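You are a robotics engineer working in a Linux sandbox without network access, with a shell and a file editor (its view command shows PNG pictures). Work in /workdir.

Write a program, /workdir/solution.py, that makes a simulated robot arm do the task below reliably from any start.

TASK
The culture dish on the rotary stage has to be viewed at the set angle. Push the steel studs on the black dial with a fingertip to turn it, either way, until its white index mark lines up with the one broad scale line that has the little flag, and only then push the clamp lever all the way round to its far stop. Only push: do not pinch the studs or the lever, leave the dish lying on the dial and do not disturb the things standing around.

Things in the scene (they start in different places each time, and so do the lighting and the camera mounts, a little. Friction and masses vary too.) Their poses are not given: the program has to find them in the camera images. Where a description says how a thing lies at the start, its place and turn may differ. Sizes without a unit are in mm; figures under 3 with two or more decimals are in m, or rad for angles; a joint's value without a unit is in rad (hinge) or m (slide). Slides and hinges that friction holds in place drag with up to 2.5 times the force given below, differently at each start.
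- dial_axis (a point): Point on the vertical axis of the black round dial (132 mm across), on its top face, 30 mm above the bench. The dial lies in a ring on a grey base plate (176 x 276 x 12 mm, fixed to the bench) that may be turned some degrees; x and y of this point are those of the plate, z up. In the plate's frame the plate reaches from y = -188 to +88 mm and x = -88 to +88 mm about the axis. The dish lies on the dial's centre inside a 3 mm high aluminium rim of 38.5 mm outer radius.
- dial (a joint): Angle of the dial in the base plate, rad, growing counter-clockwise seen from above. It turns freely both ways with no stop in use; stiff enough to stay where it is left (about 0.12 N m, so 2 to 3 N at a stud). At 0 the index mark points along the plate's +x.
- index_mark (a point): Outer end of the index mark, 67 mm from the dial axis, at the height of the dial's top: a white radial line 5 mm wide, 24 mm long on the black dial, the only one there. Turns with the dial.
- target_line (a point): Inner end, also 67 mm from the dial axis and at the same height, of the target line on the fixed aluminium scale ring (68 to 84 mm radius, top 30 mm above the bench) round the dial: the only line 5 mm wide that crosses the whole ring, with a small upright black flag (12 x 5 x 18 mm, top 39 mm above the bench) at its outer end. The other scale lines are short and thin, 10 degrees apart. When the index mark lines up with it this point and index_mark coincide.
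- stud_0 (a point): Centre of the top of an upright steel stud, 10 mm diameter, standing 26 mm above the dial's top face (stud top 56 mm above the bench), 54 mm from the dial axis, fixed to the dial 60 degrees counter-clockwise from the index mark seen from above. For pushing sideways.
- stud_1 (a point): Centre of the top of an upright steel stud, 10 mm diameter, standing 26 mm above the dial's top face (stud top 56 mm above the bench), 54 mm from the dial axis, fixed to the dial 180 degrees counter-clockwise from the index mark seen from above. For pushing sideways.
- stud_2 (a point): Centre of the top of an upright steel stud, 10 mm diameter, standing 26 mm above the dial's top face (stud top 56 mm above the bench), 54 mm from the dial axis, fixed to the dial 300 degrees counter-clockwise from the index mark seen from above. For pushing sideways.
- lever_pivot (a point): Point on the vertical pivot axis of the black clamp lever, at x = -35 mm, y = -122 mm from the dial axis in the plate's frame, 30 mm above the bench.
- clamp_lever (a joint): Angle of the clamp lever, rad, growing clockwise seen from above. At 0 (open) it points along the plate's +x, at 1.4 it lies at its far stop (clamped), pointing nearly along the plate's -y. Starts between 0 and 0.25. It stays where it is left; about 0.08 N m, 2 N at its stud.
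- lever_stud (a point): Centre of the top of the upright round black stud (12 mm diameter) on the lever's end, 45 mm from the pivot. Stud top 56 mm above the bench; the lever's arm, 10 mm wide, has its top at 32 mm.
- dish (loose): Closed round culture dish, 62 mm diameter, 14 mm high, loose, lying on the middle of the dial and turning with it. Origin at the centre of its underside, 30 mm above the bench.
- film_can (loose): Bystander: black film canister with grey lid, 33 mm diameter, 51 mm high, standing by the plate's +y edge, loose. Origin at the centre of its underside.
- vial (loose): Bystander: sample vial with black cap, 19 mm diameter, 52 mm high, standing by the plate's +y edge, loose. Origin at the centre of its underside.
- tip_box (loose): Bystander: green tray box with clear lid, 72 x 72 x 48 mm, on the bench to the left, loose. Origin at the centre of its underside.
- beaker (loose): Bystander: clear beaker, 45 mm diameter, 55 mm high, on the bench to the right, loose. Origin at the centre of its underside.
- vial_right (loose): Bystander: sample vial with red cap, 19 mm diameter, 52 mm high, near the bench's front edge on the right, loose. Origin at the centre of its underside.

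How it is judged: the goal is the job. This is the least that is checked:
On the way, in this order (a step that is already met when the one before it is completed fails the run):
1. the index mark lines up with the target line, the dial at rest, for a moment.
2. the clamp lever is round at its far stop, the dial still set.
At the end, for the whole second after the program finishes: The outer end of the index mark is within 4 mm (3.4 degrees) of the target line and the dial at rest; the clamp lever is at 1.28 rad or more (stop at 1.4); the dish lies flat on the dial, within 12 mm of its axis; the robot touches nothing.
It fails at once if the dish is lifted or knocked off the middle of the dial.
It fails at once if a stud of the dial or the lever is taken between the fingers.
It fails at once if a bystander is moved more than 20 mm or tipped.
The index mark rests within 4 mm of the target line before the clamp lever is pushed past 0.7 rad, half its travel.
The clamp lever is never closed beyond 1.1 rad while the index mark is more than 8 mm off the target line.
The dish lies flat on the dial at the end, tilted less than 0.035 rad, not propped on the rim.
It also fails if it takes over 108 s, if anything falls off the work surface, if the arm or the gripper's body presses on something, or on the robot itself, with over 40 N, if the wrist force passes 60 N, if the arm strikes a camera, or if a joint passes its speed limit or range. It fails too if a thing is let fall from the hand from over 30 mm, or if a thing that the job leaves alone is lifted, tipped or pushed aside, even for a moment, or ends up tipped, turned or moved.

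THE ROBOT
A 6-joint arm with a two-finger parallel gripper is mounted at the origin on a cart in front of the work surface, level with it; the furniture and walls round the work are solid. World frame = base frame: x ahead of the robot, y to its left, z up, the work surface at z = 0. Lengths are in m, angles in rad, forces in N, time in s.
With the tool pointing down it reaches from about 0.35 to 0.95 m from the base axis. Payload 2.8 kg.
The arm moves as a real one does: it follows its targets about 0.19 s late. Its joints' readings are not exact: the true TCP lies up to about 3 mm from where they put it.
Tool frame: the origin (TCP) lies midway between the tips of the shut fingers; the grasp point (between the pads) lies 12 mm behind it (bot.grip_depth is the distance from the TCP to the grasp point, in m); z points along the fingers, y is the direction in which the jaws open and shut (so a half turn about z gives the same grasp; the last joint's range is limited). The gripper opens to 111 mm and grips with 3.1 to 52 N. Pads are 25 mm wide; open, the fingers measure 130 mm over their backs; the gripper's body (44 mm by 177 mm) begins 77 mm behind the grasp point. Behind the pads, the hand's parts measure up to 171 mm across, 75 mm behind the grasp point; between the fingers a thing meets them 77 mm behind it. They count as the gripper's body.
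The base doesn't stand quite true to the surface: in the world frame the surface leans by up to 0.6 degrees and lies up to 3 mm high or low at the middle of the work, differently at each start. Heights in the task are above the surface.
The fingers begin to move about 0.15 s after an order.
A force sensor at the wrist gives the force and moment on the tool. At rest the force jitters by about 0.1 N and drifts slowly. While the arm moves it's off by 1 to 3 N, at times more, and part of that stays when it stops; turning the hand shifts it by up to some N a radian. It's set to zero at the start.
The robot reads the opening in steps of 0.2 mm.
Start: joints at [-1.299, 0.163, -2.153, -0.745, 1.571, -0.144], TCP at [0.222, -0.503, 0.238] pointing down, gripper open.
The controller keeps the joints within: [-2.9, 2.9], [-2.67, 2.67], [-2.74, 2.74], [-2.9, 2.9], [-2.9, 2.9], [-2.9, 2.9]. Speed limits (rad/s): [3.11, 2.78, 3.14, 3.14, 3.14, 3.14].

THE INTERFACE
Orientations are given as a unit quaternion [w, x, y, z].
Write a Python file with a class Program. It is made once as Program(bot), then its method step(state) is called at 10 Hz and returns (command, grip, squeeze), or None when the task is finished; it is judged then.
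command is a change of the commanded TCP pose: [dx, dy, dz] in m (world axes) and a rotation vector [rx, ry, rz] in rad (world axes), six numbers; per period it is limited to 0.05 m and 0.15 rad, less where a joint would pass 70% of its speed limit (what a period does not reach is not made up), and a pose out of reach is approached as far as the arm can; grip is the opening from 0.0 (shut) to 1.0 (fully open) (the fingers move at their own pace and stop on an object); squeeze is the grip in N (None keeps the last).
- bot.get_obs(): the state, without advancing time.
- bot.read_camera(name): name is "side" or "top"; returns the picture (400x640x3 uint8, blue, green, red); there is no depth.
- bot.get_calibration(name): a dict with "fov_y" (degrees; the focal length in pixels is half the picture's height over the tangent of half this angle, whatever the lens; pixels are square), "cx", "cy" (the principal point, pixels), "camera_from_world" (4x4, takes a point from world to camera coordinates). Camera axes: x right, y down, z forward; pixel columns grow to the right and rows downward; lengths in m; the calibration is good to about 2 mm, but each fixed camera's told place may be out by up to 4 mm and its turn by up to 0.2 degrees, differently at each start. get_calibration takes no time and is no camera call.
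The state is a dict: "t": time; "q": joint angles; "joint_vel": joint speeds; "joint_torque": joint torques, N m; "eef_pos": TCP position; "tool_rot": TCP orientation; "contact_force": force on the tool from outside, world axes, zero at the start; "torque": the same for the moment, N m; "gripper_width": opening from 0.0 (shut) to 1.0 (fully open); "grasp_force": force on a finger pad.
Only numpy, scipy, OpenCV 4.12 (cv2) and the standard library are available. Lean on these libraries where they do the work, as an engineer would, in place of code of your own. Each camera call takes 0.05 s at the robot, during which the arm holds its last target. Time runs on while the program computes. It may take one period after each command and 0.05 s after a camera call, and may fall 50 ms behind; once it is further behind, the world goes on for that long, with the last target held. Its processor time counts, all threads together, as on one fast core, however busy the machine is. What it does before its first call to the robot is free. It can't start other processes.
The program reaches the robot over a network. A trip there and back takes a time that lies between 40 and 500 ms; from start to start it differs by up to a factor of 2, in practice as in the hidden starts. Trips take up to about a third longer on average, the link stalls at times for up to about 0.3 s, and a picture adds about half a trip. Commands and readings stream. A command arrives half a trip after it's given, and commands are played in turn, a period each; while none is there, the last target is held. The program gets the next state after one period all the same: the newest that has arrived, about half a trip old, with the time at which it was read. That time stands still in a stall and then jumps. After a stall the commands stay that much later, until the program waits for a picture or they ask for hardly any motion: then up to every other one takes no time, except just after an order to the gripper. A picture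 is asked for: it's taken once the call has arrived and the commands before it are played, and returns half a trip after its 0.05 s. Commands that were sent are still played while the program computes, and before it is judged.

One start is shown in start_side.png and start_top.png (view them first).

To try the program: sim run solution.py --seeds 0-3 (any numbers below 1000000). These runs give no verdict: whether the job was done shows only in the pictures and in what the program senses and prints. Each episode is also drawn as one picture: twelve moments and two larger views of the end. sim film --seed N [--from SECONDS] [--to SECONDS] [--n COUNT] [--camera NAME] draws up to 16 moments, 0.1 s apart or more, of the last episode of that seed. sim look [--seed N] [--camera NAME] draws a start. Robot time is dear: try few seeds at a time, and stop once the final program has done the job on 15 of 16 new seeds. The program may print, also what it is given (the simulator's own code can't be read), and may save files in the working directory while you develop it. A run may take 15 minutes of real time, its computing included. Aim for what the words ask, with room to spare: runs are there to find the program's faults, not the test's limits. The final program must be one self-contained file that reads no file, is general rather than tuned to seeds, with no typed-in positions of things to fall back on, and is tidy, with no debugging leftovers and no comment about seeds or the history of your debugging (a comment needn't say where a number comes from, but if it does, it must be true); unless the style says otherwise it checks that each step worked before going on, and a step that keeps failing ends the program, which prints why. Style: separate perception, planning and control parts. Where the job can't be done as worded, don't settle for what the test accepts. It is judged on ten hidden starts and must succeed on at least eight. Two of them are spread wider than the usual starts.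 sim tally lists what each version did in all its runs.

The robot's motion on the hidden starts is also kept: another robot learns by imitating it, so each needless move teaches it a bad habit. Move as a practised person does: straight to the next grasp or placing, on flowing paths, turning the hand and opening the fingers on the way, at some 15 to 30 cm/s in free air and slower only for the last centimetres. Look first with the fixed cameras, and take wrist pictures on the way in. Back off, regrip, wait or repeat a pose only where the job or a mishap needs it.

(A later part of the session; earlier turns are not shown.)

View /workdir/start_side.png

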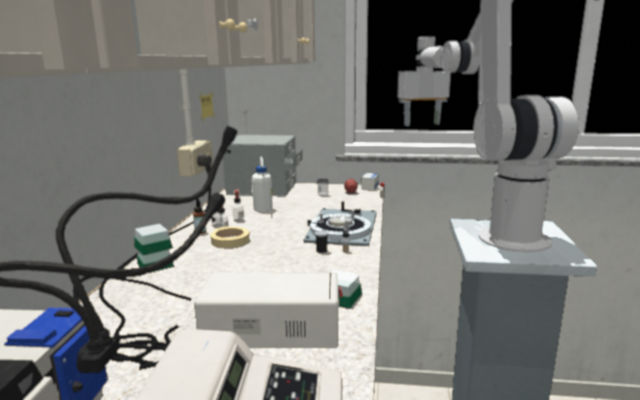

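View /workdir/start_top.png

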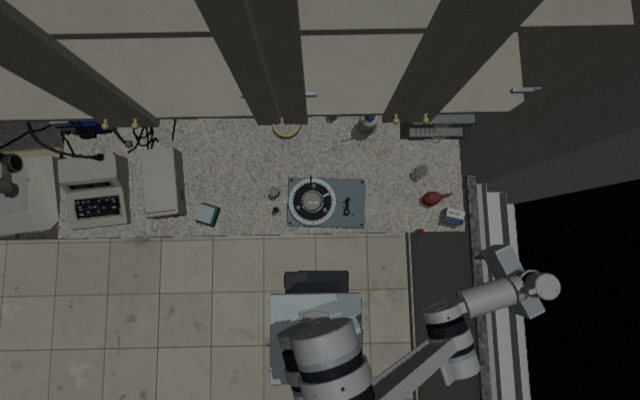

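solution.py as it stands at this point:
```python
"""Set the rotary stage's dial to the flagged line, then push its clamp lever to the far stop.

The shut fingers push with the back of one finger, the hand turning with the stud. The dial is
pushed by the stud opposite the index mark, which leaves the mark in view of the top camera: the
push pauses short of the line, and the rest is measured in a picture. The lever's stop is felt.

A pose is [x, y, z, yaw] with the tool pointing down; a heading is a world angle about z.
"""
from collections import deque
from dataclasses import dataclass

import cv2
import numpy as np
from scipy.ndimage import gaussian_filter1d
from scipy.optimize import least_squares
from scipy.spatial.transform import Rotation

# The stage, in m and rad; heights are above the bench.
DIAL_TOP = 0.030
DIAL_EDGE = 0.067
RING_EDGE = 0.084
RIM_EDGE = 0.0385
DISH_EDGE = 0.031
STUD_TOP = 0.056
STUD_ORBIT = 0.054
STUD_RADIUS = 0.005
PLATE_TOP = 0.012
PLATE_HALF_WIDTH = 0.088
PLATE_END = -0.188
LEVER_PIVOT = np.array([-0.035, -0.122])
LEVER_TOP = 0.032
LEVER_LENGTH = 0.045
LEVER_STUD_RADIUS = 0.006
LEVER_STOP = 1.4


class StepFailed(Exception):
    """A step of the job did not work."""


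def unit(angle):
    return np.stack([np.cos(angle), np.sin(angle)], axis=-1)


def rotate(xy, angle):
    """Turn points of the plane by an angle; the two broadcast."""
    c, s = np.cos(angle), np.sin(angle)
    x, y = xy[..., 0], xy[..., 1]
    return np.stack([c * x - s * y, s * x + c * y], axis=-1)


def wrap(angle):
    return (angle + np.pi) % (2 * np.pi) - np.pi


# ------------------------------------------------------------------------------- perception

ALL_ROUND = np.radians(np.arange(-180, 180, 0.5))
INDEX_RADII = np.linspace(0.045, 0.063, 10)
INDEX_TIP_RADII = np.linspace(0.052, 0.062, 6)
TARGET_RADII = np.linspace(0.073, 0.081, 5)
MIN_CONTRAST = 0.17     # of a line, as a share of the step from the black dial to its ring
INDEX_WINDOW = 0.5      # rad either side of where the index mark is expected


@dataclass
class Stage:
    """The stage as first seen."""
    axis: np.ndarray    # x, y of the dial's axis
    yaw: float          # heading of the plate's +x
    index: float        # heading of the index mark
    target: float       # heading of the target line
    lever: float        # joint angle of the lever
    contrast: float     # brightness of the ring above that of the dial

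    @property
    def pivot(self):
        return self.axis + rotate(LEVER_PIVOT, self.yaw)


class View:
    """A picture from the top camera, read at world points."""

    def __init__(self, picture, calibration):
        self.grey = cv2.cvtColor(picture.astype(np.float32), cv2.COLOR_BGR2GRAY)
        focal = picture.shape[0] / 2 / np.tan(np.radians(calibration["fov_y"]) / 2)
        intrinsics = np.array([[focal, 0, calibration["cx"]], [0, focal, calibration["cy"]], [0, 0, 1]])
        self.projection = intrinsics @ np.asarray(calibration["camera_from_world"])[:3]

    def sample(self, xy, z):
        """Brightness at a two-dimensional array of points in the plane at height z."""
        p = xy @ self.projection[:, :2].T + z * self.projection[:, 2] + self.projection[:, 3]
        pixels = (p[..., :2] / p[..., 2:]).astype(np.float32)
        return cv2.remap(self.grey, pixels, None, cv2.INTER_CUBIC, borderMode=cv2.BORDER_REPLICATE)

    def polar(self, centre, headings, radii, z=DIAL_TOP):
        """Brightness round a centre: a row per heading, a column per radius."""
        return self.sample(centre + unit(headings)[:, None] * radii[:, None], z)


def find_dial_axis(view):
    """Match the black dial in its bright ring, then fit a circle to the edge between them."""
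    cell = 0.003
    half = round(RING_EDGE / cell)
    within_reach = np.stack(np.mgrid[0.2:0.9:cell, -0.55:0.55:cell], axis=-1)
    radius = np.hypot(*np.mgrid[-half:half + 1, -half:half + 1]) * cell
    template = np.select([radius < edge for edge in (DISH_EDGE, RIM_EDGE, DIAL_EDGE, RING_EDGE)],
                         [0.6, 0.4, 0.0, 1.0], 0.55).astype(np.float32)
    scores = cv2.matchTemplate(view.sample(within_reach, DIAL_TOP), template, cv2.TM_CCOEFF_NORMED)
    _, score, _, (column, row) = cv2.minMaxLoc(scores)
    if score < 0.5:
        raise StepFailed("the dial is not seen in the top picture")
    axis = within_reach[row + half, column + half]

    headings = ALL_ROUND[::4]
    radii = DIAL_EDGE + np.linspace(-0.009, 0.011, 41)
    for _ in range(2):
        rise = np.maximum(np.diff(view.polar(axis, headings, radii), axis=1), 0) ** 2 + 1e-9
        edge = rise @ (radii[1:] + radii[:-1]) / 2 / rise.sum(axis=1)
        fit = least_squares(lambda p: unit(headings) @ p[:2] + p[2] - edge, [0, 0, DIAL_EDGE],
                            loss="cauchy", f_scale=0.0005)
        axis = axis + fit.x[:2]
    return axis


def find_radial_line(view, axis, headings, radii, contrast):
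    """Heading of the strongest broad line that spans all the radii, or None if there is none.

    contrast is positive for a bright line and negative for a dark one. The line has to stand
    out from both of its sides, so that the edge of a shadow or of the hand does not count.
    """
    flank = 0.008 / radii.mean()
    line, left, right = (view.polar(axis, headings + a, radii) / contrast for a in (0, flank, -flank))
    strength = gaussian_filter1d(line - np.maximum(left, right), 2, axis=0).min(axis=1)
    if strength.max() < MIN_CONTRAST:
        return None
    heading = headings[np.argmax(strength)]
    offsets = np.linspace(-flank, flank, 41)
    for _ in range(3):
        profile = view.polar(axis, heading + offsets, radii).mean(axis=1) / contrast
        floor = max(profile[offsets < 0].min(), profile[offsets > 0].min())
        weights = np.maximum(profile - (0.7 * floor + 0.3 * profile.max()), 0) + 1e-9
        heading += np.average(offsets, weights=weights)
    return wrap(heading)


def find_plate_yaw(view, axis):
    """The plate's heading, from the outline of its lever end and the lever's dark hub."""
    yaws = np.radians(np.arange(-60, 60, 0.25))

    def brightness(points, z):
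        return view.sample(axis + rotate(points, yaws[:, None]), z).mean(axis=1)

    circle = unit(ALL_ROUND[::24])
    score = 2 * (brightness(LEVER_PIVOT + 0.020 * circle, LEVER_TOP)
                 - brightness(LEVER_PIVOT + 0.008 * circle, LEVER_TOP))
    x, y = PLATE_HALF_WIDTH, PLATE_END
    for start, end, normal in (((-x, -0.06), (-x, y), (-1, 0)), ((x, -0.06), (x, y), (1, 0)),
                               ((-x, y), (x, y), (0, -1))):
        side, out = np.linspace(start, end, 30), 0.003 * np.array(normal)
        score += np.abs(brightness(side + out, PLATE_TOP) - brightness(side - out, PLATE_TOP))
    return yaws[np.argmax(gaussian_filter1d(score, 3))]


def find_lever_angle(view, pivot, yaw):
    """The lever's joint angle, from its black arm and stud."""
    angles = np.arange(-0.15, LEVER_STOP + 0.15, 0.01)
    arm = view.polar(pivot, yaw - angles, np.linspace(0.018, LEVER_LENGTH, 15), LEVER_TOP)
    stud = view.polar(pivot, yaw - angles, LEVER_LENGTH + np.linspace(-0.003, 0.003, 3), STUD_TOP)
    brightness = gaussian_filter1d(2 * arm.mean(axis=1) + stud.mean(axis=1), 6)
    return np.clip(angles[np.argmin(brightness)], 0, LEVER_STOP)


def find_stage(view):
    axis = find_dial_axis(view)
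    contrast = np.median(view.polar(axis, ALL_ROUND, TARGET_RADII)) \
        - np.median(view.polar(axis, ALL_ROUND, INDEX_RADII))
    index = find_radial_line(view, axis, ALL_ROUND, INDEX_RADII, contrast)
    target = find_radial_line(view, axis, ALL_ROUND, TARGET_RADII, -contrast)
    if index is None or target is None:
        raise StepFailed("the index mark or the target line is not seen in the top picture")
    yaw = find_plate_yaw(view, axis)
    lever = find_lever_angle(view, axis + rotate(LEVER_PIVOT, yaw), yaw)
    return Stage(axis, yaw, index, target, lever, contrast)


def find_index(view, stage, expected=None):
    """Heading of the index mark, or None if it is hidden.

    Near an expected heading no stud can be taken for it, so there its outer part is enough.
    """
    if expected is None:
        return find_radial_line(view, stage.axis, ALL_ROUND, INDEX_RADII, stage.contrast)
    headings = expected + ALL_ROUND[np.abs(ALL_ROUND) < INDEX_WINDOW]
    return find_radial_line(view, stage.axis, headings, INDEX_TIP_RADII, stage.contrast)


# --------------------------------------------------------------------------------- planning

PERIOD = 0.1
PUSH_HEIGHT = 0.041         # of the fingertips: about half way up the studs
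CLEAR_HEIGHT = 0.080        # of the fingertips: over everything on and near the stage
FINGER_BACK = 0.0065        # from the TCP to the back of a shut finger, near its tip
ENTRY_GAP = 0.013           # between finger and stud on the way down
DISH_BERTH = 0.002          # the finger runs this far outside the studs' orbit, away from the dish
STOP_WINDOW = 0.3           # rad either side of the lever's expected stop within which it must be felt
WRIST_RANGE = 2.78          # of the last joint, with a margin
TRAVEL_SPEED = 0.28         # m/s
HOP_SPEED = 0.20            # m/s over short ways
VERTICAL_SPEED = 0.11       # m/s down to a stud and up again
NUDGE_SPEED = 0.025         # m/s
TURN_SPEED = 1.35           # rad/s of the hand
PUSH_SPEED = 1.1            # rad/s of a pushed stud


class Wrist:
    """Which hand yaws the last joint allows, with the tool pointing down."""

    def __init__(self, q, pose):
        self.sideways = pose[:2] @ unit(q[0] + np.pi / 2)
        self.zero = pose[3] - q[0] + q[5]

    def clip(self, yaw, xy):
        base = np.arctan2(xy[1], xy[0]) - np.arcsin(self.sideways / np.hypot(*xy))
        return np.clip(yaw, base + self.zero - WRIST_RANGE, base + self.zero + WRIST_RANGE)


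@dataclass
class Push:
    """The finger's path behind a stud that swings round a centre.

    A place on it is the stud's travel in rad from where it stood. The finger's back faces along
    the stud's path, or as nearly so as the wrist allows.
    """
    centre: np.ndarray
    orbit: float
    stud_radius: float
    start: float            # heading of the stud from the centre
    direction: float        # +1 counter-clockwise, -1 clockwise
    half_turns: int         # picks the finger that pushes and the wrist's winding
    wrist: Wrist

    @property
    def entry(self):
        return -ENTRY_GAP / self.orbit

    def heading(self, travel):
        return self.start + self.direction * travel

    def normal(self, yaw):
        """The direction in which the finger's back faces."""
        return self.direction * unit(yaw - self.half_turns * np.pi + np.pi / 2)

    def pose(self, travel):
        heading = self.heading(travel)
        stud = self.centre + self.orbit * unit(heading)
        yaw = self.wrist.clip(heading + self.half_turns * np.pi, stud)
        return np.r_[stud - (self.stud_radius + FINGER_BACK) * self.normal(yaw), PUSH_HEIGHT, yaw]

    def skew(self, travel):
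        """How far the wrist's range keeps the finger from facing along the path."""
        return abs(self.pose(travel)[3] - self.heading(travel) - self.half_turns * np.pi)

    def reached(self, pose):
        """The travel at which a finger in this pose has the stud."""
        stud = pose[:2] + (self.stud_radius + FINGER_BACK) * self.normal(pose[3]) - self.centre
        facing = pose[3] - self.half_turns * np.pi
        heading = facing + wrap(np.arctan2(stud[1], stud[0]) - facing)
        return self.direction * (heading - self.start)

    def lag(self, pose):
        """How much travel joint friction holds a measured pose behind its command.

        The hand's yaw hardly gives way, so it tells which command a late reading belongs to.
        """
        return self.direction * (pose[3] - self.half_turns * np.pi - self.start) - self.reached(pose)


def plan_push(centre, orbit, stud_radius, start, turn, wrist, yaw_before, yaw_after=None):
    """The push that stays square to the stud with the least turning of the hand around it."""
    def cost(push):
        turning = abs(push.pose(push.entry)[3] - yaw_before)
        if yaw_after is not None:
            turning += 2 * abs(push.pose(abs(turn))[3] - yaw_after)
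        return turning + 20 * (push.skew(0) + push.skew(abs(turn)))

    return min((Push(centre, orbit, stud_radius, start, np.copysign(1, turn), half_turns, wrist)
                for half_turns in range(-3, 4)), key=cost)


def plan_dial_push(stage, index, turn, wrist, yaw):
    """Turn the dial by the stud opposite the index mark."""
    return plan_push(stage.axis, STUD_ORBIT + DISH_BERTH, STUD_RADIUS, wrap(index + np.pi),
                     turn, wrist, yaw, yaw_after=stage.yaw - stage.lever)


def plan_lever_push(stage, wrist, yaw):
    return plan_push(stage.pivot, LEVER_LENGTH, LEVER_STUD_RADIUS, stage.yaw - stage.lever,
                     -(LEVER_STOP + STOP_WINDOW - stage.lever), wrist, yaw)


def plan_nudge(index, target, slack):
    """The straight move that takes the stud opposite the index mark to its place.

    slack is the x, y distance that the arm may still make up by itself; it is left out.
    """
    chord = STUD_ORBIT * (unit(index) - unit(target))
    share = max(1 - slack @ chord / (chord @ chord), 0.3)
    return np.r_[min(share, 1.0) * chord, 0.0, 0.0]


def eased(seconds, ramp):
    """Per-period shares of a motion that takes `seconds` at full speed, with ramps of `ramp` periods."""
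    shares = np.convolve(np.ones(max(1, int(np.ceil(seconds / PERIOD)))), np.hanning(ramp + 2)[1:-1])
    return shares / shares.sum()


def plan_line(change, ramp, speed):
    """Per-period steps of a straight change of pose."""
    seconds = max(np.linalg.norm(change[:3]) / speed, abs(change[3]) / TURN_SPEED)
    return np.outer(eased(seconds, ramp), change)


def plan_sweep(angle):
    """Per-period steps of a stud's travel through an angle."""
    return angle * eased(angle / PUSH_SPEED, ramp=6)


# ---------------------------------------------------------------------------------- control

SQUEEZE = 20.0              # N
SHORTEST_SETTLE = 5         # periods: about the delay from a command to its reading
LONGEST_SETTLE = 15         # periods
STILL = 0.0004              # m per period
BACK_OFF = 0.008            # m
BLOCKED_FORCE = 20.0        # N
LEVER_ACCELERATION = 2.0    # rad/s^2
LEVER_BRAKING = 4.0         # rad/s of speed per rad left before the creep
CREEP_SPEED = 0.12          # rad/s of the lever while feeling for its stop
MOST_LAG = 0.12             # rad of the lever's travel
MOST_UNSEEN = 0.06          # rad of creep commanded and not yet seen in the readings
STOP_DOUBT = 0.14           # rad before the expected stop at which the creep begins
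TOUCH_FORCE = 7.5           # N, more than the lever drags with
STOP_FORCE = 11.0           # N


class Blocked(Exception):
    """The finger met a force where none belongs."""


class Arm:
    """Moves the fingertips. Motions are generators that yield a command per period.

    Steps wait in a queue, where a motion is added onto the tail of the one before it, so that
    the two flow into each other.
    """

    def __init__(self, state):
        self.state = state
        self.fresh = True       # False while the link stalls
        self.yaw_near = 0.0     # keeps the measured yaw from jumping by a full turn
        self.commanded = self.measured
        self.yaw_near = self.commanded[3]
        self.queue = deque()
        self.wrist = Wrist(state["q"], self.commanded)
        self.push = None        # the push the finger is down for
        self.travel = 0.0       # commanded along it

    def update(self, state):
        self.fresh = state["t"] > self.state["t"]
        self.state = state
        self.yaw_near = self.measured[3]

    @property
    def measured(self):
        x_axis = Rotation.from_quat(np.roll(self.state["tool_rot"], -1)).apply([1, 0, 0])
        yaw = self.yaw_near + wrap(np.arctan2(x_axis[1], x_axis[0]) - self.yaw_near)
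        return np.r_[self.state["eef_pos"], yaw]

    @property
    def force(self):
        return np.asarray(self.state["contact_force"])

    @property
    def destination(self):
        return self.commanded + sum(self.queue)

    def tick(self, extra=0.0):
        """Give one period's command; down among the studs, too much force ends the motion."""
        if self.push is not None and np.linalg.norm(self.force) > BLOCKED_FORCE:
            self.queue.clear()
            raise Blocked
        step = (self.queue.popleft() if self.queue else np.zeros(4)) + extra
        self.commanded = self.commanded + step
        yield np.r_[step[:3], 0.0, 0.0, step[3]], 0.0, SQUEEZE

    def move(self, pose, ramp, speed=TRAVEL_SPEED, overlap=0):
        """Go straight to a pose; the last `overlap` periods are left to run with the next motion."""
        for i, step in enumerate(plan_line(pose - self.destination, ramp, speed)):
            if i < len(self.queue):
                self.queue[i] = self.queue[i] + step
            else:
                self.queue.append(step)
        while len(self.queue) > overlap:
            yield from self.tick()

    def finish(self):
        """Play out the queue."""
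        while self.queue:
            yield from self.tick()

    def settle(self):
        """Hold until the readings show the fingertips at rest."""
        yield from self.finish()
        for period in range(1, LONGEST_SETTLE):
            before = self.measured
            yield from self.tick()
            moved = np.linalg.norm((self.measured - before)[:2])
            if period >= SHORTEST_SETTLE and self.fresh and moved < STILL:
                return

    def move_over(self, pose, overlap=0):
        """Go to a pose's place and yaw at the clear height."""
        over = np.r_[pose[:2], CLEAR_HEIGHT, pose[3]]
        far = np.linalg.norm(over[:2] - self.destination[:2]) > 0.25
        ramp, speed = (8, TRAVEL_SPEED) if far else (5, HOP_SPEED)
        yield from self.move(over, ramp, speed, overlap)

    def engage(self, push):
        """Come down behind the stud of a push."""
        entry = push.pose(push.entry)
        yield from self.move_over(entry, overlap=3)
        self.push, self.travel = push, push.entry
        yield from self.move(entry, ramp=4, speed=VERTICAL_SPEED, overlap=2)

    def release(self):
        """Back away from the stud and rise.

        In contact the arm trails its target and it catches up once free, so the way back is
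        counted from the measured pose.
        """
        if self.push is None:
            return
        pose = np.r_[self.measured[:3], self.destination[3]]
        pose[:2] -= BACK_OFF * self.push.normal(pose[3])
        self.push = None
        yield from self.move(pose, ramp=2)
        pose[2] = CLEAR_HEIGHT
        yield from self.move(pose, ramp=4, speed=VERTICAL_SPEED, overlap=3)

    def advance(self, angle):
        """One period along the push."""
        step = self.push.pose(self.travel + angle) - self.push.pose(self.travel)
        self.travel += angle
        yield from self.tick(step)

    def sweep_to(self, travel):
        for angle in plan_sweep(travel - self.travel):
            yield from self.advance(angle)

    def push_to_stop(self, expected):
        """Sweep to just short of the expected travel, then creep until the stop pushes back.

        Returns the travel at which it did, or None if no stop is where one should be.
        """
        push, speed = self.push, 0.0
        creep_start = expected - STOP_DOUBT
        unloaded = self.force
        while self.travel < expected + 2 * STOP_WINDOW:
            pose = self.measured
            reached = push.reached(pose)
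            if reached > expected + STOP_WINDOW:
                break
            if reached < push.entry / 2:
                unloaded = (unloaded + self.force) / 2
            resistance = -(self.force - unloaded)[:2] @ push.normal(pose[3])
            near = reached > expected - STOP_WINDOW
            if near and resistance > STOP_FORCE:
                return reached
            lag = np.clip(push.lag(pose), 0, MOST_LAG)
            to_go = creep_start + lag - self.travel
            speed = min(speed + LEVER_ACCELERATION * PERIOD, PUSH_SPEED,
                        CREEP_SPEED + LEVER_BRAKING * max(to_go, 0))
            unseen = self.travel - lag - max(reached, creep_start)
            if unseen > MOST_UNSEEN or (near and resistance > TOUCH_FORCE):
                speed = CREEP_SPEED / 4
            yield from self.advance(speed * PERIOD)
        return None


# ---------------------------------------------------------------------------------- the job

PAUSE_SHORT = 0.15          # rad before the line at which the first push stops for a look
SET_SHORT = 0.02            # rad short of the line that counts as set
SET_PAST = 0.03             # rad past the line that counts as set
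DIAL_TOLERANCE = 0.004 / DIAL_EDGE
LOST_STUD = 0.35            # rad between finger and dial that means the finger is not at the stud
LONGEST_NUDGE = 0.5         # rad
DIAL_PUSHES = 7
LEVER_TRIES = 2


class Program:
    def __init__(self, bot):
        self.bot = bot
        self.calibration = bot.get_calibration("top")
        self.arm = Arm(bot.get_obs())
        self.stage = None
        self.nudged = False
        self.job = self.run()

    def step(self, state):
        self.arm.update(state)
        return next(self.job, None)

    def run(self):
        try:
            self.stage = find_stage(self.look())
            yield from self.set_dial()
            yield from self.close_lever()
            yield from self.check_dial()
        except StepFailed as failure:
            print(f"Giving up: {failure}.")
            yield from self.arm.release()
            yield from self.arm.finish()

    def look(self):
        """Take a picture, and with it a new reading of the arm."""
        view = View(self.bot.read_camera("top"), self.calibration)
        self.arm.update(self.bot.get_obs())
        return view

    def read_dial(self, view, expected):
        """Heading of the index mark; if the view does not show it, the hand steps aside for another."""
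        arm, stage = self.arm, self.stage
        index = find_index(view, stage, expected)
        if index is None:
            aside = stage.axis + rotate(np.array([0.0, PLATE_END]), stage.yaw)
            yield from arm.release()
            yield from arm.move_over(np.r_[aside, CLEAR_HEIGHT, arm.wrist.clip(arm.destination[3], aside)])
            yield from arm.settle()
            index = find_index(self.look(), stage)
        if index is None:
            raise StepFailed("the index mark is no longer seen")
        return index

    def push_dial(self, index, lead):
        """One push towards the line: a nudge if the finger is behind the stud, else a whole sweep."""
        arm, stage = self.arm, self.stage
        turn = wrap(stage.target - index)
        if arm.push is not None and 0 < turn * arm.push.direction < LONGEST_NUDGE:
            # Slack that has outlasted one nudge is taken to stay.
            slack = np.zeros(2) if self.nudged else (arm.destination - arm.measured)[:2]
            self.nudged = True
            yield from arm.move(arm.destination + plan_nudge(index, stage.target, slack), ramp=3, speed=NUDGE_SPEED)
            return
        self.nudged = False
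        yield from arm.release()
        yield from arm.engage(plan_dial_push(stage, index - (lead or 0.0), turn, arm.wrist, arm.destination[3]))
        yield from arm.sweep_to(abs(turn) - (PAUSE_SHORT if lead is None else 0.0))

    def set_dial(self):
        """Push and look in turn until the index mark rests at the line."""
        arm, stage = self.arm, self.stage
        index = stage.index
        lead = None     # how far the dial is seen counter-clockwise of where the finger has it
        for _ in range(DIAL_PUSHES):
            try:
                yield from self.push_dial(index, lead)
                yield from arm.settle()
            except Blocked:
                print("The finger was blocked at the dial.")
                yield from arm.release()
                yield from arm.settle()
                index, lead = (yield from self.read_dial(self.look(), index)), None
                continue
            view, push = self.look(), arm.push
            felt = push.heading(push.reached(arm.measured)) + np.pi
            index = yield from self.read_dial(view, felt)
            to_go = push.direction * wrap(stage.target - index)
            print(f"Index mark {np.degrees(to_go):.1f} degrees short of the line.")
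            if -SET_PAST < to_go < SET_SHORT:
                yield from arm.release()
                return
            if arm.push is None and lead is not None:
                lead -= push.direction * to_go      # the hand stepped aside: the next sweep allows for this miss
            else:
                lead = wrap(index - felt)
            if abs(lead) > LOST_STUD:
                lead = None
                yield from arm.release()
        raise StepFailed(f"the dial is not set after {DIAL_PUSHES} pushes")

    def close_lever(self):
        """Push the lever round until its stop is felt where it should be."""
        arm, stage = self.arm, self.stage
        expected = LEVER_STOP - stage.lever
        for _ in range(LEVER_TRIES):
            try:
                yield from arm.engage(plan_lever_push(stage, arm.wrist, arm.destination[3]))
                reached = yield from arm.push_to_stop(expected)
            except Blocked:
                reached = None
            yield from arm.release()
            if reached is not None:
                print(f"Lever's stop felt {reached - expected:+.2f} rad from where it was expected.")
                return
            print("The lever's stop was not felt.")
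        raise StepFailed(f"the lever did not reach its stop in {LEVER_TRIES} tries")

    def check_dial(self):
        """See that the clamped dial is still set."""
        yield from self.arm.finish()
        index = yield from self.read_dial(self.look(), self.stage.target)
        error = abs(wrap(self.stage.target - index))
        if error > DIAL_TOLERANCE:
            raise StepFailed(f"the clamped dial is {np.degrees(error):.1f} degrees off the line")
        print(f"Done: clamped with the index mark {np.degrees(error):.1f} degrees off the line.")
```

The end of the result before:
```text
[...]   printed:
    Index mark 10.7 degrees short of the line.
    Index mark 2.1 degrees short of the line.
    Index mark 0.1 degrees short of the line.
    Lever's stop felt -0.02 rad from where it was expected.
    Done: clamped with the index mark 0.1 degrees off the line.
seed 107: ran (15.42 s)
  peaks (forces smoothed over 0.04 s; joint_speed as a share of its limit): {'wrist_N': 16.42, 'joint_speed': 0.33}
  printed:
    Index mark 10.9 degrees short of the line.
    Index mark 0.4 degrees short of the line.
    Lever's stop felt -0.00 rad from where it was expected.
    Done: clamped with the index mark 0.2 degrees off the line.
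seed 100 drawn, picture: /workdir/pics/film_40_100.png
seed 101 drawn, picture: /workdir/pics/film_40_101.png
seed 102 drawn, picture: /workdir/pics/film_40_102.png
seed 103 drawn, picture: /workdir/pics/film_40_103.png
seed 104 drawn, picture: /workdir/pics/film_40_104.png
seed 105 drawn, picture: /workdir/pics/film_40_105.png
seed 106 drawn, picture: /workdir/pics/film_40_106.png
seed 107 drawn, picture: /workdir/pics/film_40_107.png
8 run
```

```bash
cd /workdir; sim run solution.py --seeds 108-115 | grep -v -e printed -e drawn; sim tally; python - <<'E'
import cv2,glob,numpy as np
fs=sorted(glob.glob('pics/film_*_1[01][0-9].png'),key=lambda f:f[-7:]);print(fs)
o=[]
for f in fs:
    im=cv2.imread(f)
    a=cv2.resize(im[675+175:675+265,240:380],None,fx=3,fy=3,interpolation=2);b=cv2.resize(im[675+195:675+285,600+230:600+370],None,fx=3,fy=3,interpolation=2)
    cv2.putText(a,f[-7:-4],(4,20),0,.7,(0,255,255),2);o.append(np.hstack([a,b]))
for k in(0,1): cv2.imwrite('e%d.png'%k,np.vstack([np.hstack(o[i:i+2]) for i in range(8*k,8*k+8,2)]))
E
```

View /workdir/e0.png

View /workdir/e1.png

```text
seed 108: ran (17.83 s)
  peaks (forces smoothed over 0.04 s; joint_speed as a share of its limit): {'wrist_N': 23.61, 'joint_speed': 0.35}
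    Index mark 9.1 degrees short of the line.
    Index mark 0.3 degrees short of the line.
    Lever's stop felt +0.05 rad from where it was expected.
    Done: clamped with the index mark 0.3 degrees off the line.
seed 109: ran (16.52 s)
  peaks (forces smoothed over 0.04 s; joint_speed as a share of its limit): {'wrist_N': 20.71, 'joint_speed': 0.41}
    Index mark 1.2 degrees short of the line.
    Index mark 0.5 degrees short of the line.
    Lever's stop felt -0.04 rad from where it was expected.
    Done: clamped with the index mark 0.6 degrees off the line.
seed 110: ran (14.55 s)
  peaks (forces smoothed over 0.04 s; joint_speed as a share of its limit): {'wrist_N': 23.76, 'joint_speed': 0.34}
    Index mark 7.3 degrees short of the line.
    Index mark 2.4 degrees short of the line.
    Index mark -0.3 degrees short of the line.
    Lever's stop felt -0.15 rad from where it was expected.
    Done: clamped with the index mark 0.6 degrees off the line.
seed 111: ran (17.21 s)
  peaks (forces smoothed over 0.04 s; joint_speed as a share of its limit): {'wrist_N': 19.88, 'joint_speed': 0.38}
    Index mark 7.2 degrees short of the line.
    Index mark 2.8 degrees short of the line.
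    Index mark 0.4 degrees short of the line.
    Lever's stop felt +0.03 rad from where it was expected.
    Done: clamped with the index mark 0.3 degrees off the line.
seed 112: ran (17.42 s)
  peaks (forces smoothed over 0.04 s; joint_speed as a share of its limit): {'wrist_N': 17.96, 'joint_speed': 0.38}
    Index mark 2.3 degrees short of the line.
    Index mark 0.7 degrees short of the line.
    Lever's stop felt +0.02 rad from where it was expected.
    Done: clamped with the index mark 0.6 degrees off the line.
seed 113: ran (24.87 s)
  peaks (forces smoothed over 0.04 s; joint_speed as a share of its limit): {'wrist_N': 9.08, 'joint_speed': 0.37}
    Index mark 19.0 degrees short of the line.
    Index mark 5.8 degrees short of the line.
    Index mark -5.5 degrees short of the line.
    Index mark -1.9 degrees short of the line.
    Index mark -3.8 degrees short of the line.
    Index mark -2.0 degrees short of the line.
    Index mark -3.4 degrees short of the line.
    Giving up: the dial is not set after 7 pushes.
seed 114: ran (15.34 s)
  peaks (forces smoothed over 0.04 s; joint_speed as a share of its limit): {'wrist_N': 19.63, 'joint_speed': 0.39}
    Index mark 5.7 degrees short of the line.
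    Index mark 0.9 degrees short of the line.
    Lever's stop felt -0.12 rad from where it was expected.
    Done: clamped with the index mark 0.7 degrees off the line.
seed 115: ran (16.58 s)
  peaks (forces smoothed over 0.04 s; joint_speed as a share of its limit): {'wrist_N': 15.27, 'joint_speed': 0.36}
    Index mark 10.8 degrees short of the line.
    Index mark 3.2 degrees short of the line.
    Index mark 0.1 degrees short of the line.
    Lever's stop felt -0.03 rad from where it was expected.
    Done: clamped with the index mark 0.1 degrees off the line.
8 run
version 1, probe.py: 2 runs, on seeds 0-1; peak wrist force 0 N, highest fall 0 mm, largest shift of a thing to be left alone 0 mm
version 2, probe.py: 12 runs, on seeds 2-13; peak wrist force 0 N, highest fall 0 mm, largest shift of a thing to be left alone 0 mm
version 3, exp.py: 1 runs, on seeds 0; peak wrist force 21 N, highest fall 0 mm, largest shift of a thing to be left alone 0 mm
version 4, dbg.py: 1 runs, on seeds 1; peak wrist force 23 N, highest fall 0 mm, largest shift of a thing to be left alone 0 mm
version 5, dbg.py: 3 runs, on seeds 1,5,9; peak wrist force 36 N, highest fall 0 mm, largest shift of a thing to be left alone 0 mm
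version 6, dbg.py: 4 runs, on seeds 0,7,9-10; peak wrist force 40 N, highest fall 0 mm, largest shift of a thing to be left alone 0 mm
version 7, dbg.py: 6 runs, on seeds 2-3,7,10-12; peak wrist force 27 N, highest fall 0 mm, largest shift of a thing to be left alone 0 mm
version 8, inj.py: 1 runs, on seeds 2; peak wrist force 22 N, highest fall 0 mm, largest shift of a thing to be left alone 0 mm
version 9, inj2.py: 1 runs, on seeds 6; peak wrist force 9 N, highest fall 0 mm, largest shift of a thing to be left alone 0 mm
version 10, inj2.py: 1 runs, on seeds 6; peak wrist force 19 N, highest fall 0 mm, largest shift of a thing to be left alone 0 mm
version 11, solution.py as it stands: 16 runs, on seeds 100-115; peak wrist force 26 N, highest fall 0 mm, largest shift of a thing to be left alone 0 mm
['pics/film_40_100.png', 'pics/film_40_101.png', 'pics/film_40_102.png', 'pics/film_40_103.png', 'pics/film_40_104.png', 'pics/film_40_105.png', 'pics/film_40_106.png', 'pics/film_40_107.png', 'pics/film_48_108.png', 'pics/film_48_109.png', 'pics/film_48_110.png', 'pics/film_48_111.png', 'pics/film_48_112.png', 'pics/film_48_113.png', 'pics/film_48_114.png', 'pics/film_48_115.png']
```

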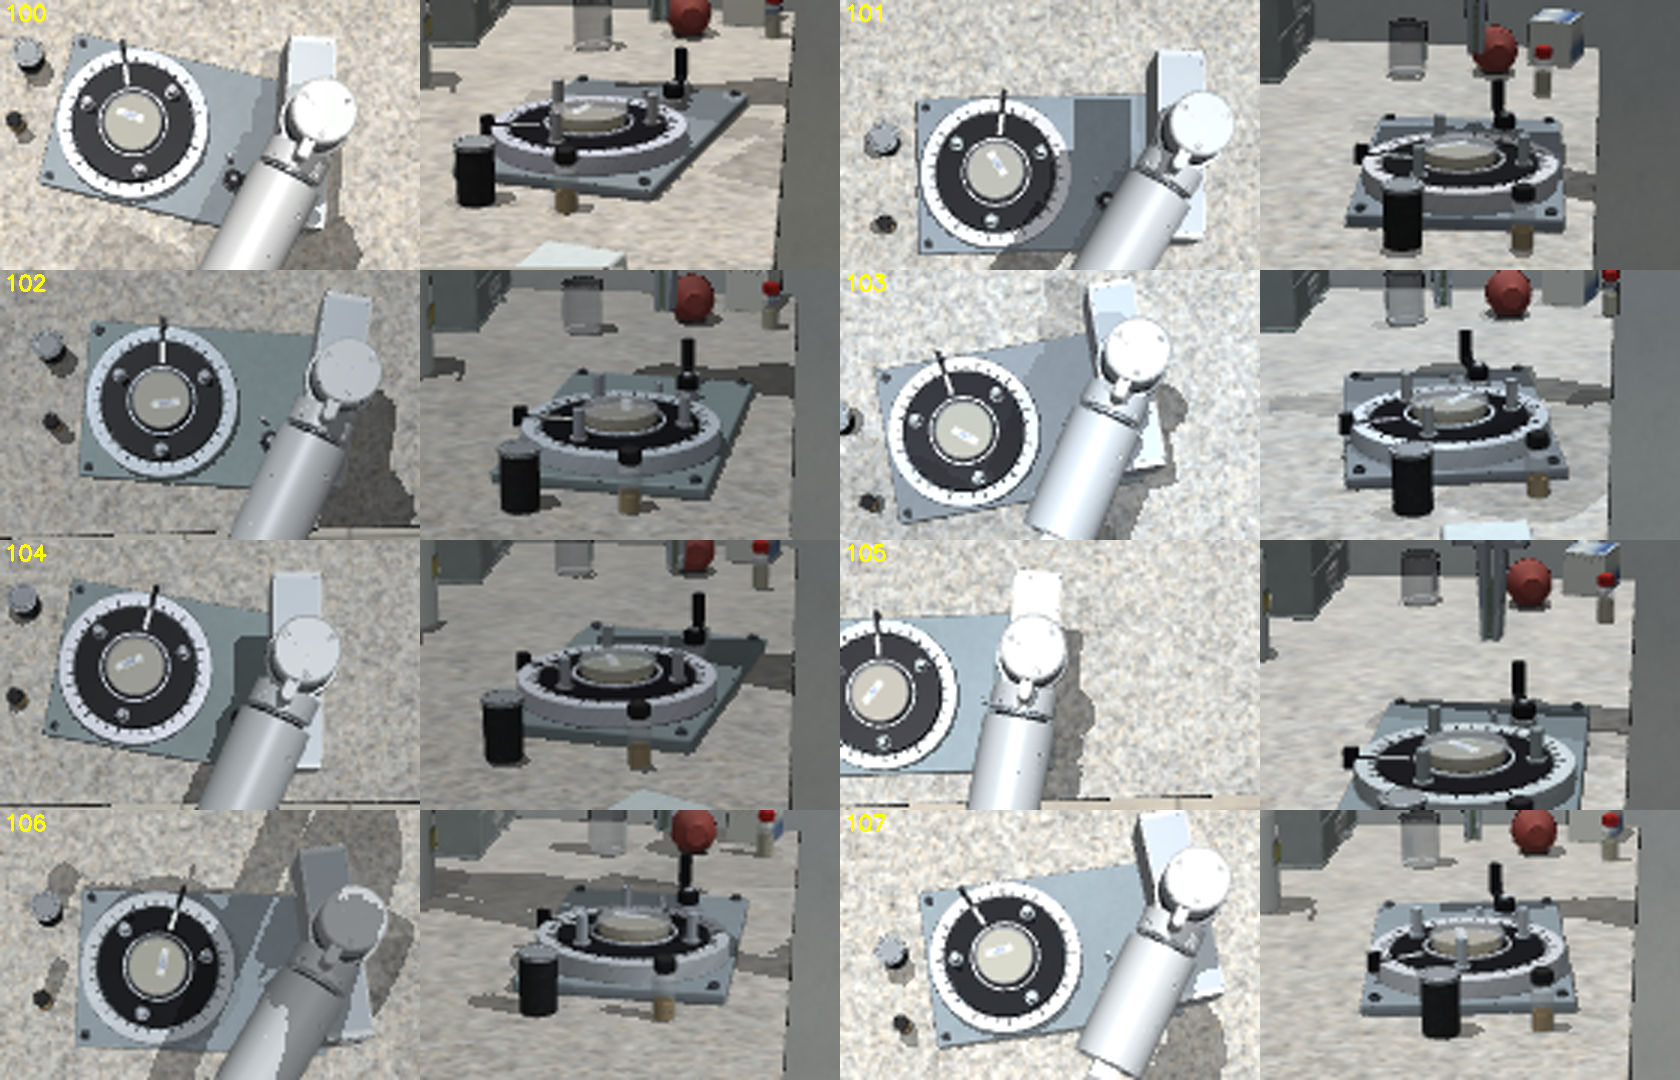

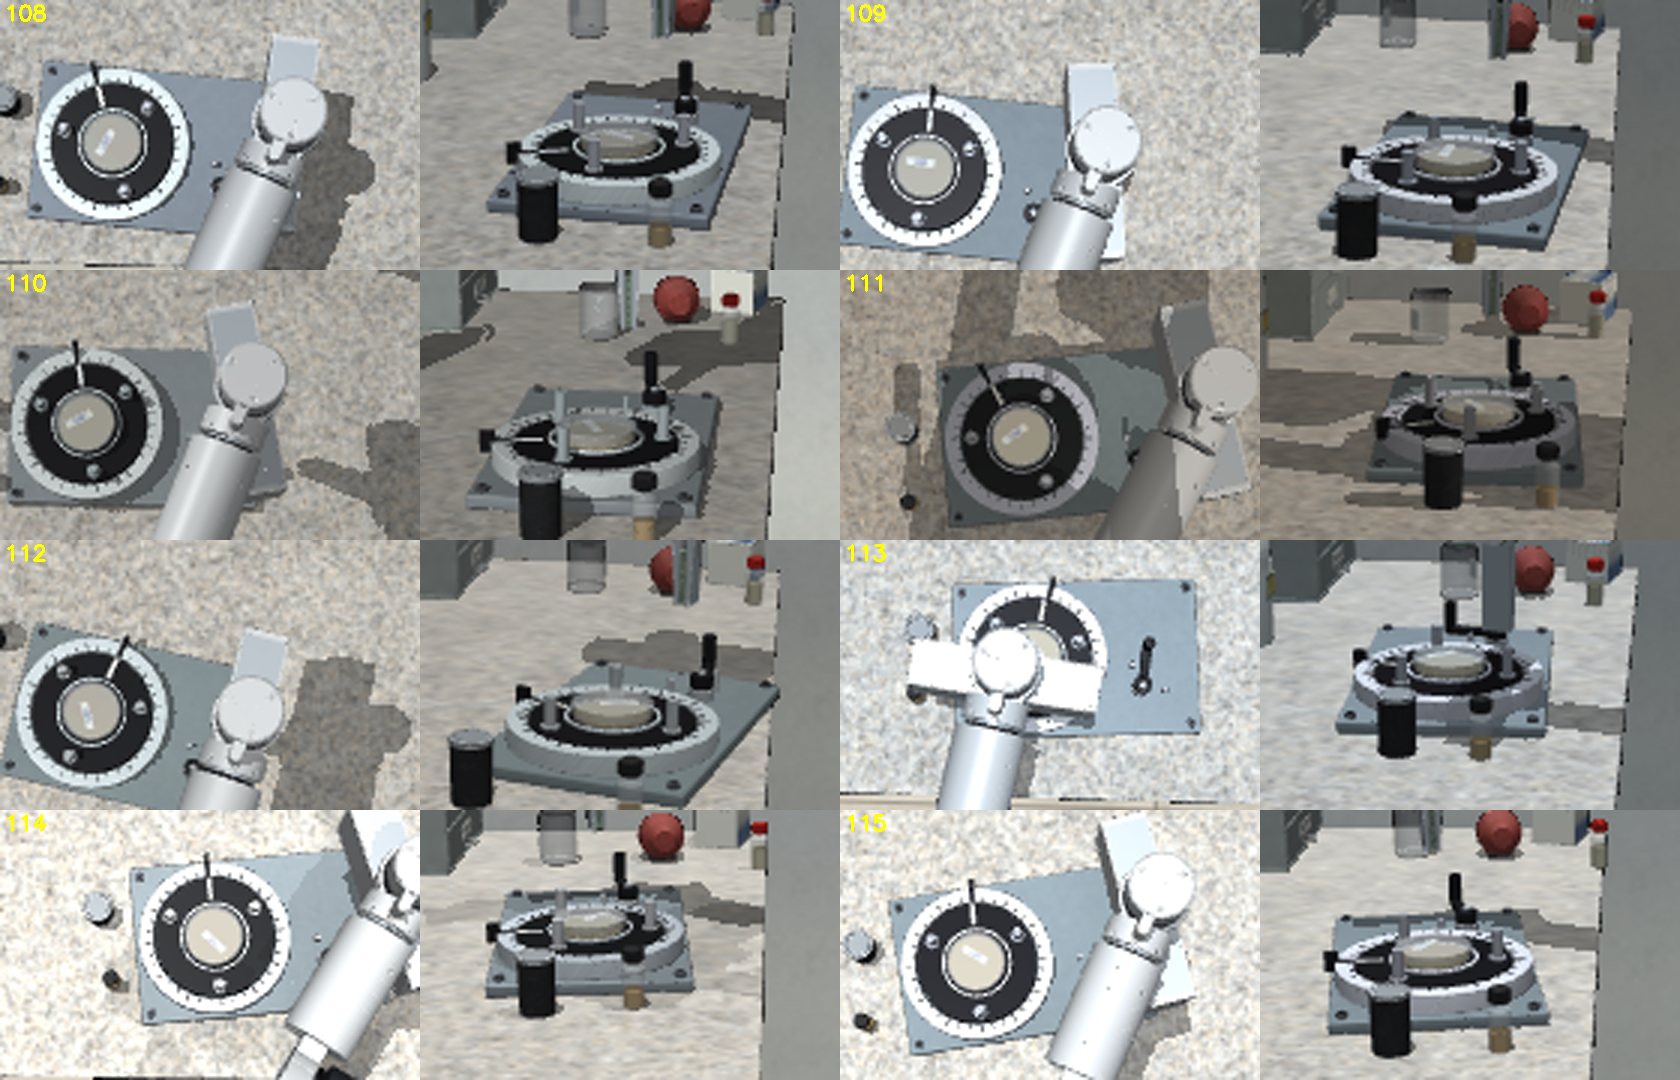

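```bash
cd /workdir; python - <<'E'
s=open('solution.py').read()
def rep(a,b):
    global s
    assert s.count(a)==1,a
    s=s.replace(a,b)
rep('''            if abs(lead) > LOST_STUD:
                lead = None
                yield from arm.release()
''','''            if abs(lead) > LOST_STUD:
                lead = None
                yield from arm.release()
            elif to_go < 0:
                lead -= push.direction * RETURN_SHORT
''')
rep("PAUSE_SHORT = 0.15 ","PAUSE_SHORT = 0.16 ")
rep("SET_SHORT = 0.02  ","RETURN_SHORT = 0.07         # rad by which a push back from the stud's other side aims short\nSET_SHORT = 0.025 ")
rep("LONGEST_NUDGE = 0.5 ","LONGEST_NUDGE = 0.6 ")
rep("DIAL_PUSHES = 7","DIAL_PUSHES = 10")
rep("STOP_DOUBT = 0.14 ","STOP_DOUBT = 0.15 ")
open('solution.py','w').write(s)
E
cat solution.py > inj3.py; echo "PAUSE_SHORT=-0.12" >> inj3.py
sim run solution.py --seeds 113 | grep -v -e printed -e drawn; sim run inj3.py --seeds 109 | grep -v -e printed -e drawn
```

```text
seed 113: ran (21.93 s)
  peaks (forces smoothed over 0.04 s; joint_speed as a share of its limit): {'wrist_N': 24.77, 'joint_speed': 0.42}
    Index mark 19.8 degrees short of the line.
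    Index mark 5.6 degrees short of the line.
    Index mark -5.6 degrees short of the line.
    Index mark 2.6 degrees short of the line.
    Index mark 1.1 degrees short of the line.
    Lever's stop felt +0.11 rad from where it was expected.
    Done: clamped with the index mark 1.1 degrees off the line.
1 run
seed 109: ran (19.68 s)
  peaks (forces smoothed over 0.04 s; joint_speed as a share of its limit): {'wrist_N': 17.4, 'joint_speed': 0.41}
    Index mark -13.5 degrees short of the line.
    Index mark 5.0 degrees short of the line.
    Index mark 0.7 degrees short of the line.
    Lever's stop felt -0.04 rad from where it was expected.
    Done: clamped with the index mark 0.7 degrees off the line.
1 run
```

```bash
cd /workdir; for r in 200-207 208-215; do sim run solution.py --seeds $r | grep -v -e printed -e drawn | sed 's/peaks (.*limit)://; s/Index mark //; s/ degrees short of the line./;/; s/ rad from where.*/;/' | tr -s ' \n' ' ' | sed 's/seed/\nseed/g'; done; echo; sim tally | tail -2; python - <<'E'
import cv2,glob,numpy as np
fs=sorted(glob.glob('pics/film_*_2[01][0-9].png'),key=lambda f:f[-7:])
o=[]
for f in fs:
    im=cv2.imread(f)
    a=cv2.resize(im[675+180:675+265,230:370],None,fx=2.2,fy=2.2,interpolation=2);b=cv2.resize(im[675+195:675+280,600+250:600+355],None,fx=2.2,fy=2.2,interpolation=2)
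    cv2.putText(a,f[-7:-4],(4,20),0,.7,(0,0,255),2);o.append(np.hstack([a,b]))
o+=[o[0]*0]*2
cv2.imwrite('e0.png',np.vstack([np.hstack(o[i:i+3]) for i in range(0,18,3)]))
E
sim film --seed 200 --n 16 --camera top; awk 'length>120' solution.py
```

View /workdir/e0.png

```text

seed 200: ran (16.27 s) {'wrist_N': 19.93, 'joint_speed': 0.35} 11.2; 6.1; -0.3; Lever's stop felt -0.03; Done: clamped with the index mark 0.3 degrees off the line. 
seed 201: ran (16.01 s) {'wrist_N': 22.78, 'joint_speed': 0.35} 5.1; 0.3; Lever's stop felt +0.02; Done: clamped with the index mark 0.3 degrees off the line. 
seed 202: ran (16.97 s) {'wrist_N': 21.88, 'joint_speed': 0.34} 14.5; 5.5; -0.1; Lever's stop felt +0.07; Done: clamped with the index mark 0.3 degrees off the line. 
seed 203: ran (20.09 s) {'wrist_N': 18.41, 'joint_speed': 0.42} 20.9; 6.8; -0.2; Lever's stop felt +0.05; Done: clamped with the index mark 0.3 degrees off the line. 
seed 204: ran (20.58 s) {'wrist_N': 16.43, 'joint_speed': 0.37} 15.0; 6.5; -0.3; Lever's stop felt +0.13; Done: clamped with the index mark 0.2 degrees off the line. 
seed 205: ran (16.48 s) {'wrist_N': 20.76, 'joint_speed': 0.37} 14.9; 5.8; -0.1; Lever's stop felt +0.04; Done: clamped with the index mark 0.1 degrees off the line. 
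seed 206: ran (16.91 s) {'wrist_N': 21.66, 'joint_speed': 0.35} 14.3; 4.6; 0.0; Lever's stop felt -0.03; Done: clamped with the index mark 0.2 degrees off the line. 
seed 207: ran (16.12 s) {'wrist_N': 19.53, 'joint_speed': 0.38} 11.6; 5.0; -0.2; Lever's stop felt -0.04; Done: clamped with the index mark 0.3 degrees off the line. 8 run 
seed 208: ran (17.22 s, 0.05 s of it while the program computed) {'wrist_N': 32.11, 'joint_speed': 0.38} 14.8; -0.0; Lever's stop felt +0.02; Done: clamped with the index mark 0.1 degrees off the line. 
seed 209: ran (18.12 s) {'wrist_N': 23.13, 'joint_speed': 0.37} 15.6; 4.8; 0.5; Lever's stop felt -0.08; Done: clamped with the index mark 0.5 degrees off the line. 
seed 210: ran (16.67 s) {'wrist_N': 16.75, 'joint_speed': 0.37} 14.3; 0.6; Lever's stop felt -0.04; Done: clamped with the index mark 0.7 degrees off the line. 
seed 211: ran (16.52 s) {'wrist_N': 21.15, 'joint_speed': 0.37} 7.2; -0.3; Lever's stop felt -0.02; Done: clamped with the index mark 0.2 degrees off the line. 
seed 212: ran (19.6 s) {'wrist_N': 26.77, 'joint_speed': 0.43} 13.2; 5.3; -0.1; Lever's stop felt +0.06; Done: clamped with the index mark 0.0 degrees off the line. 
seed 213: ran (17.45 s) {'wrist_N': 24.16, 'joint_speed': 0.36} 16.2; 0.0; Lever's stop felt -0.01; Done: clamped with the index mark 0.1 degrees off the line. 
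seed 214: ran (21.76 s) {'wrist_N': 29.65, 'joint_speed': 0.41} 12.8; 5.3; -4.2; 2.6; 0.0; Lever's stop felt -0.02; Done: clamped with the index mark 0.0 degrees off the line. 
seed 215: ran (15.71 s) {'wrist_N': 26.01, 'joint_speed': 0.39} 15.6; 0.5; Lever's stop felt -0.04; Done: clamped with the index mark 0.2 degrees off the line. 8 run 
version 12, solution.py as it stands: 17 runs, on seeds 113,200-215; peak wrist force 32 N, highest fall 0 mm, largest shift of a thing to be left alone 0 mm
version 13, inj3.py: 1 runs, on seeds 109; peak wrist force 17 N, highest fall 0 mm, largest shift of a thing to be left alone 0 mm
picture: /workdir/pics/part_0_200.png
```

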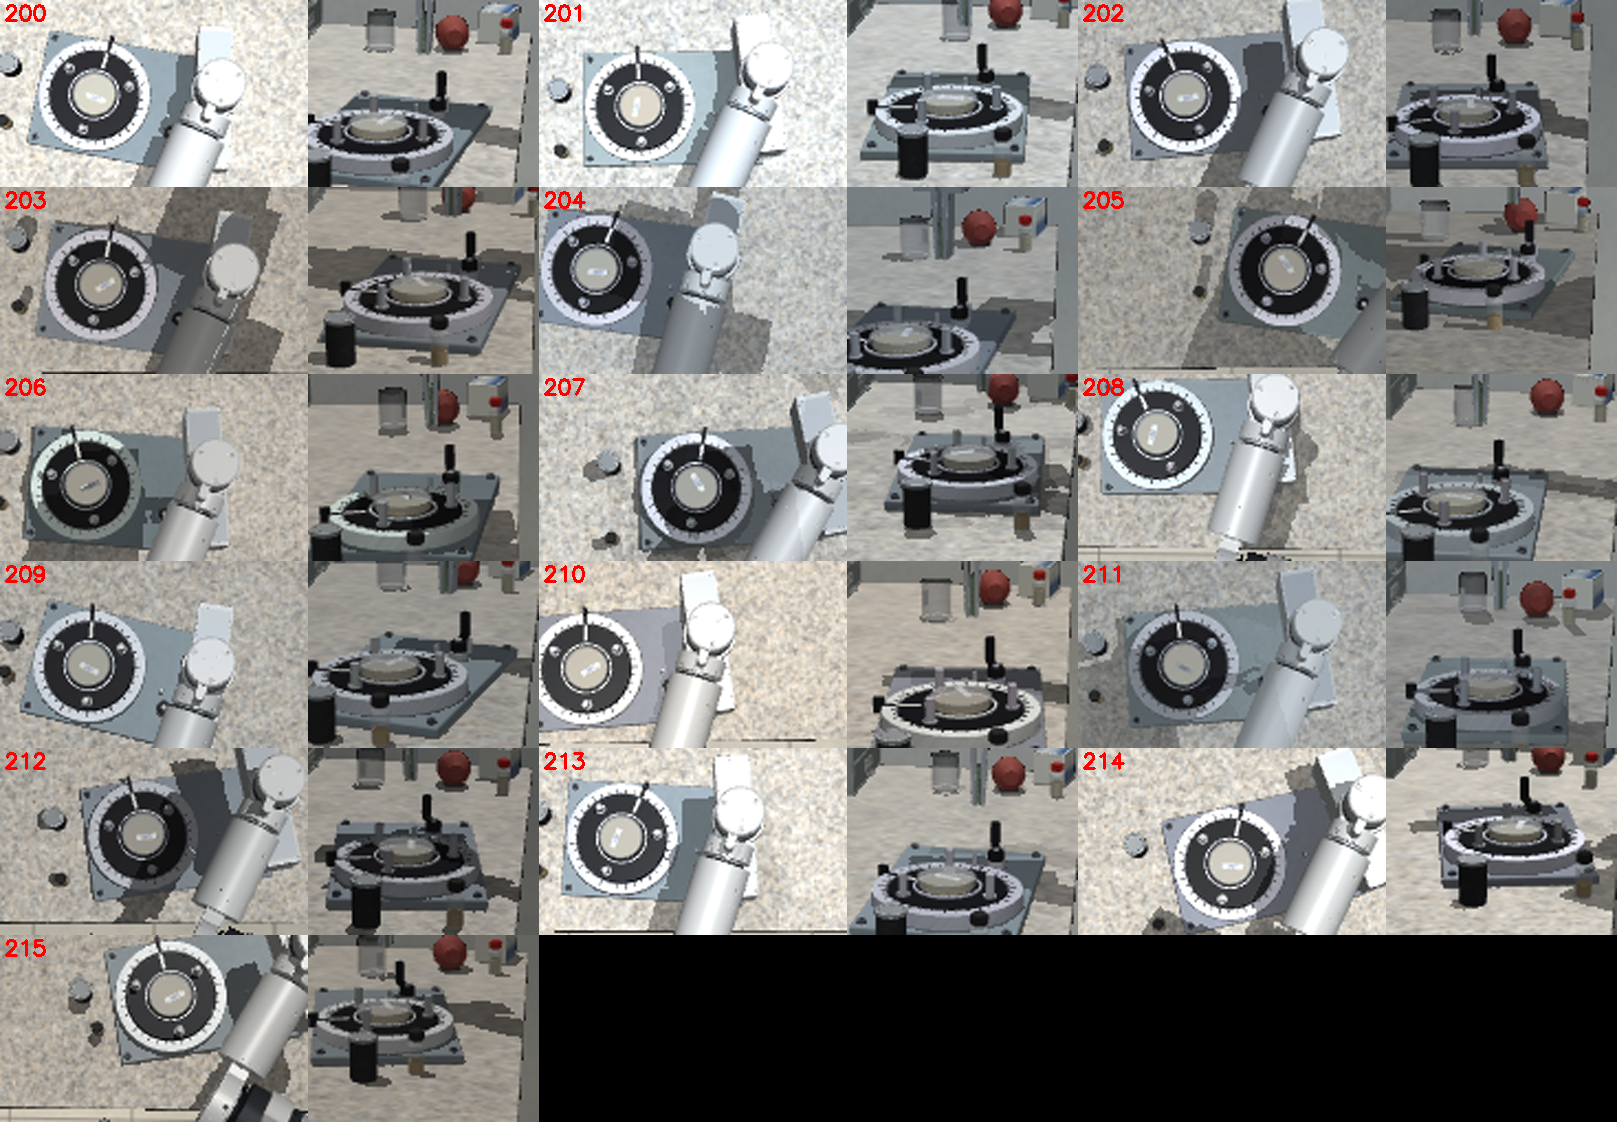

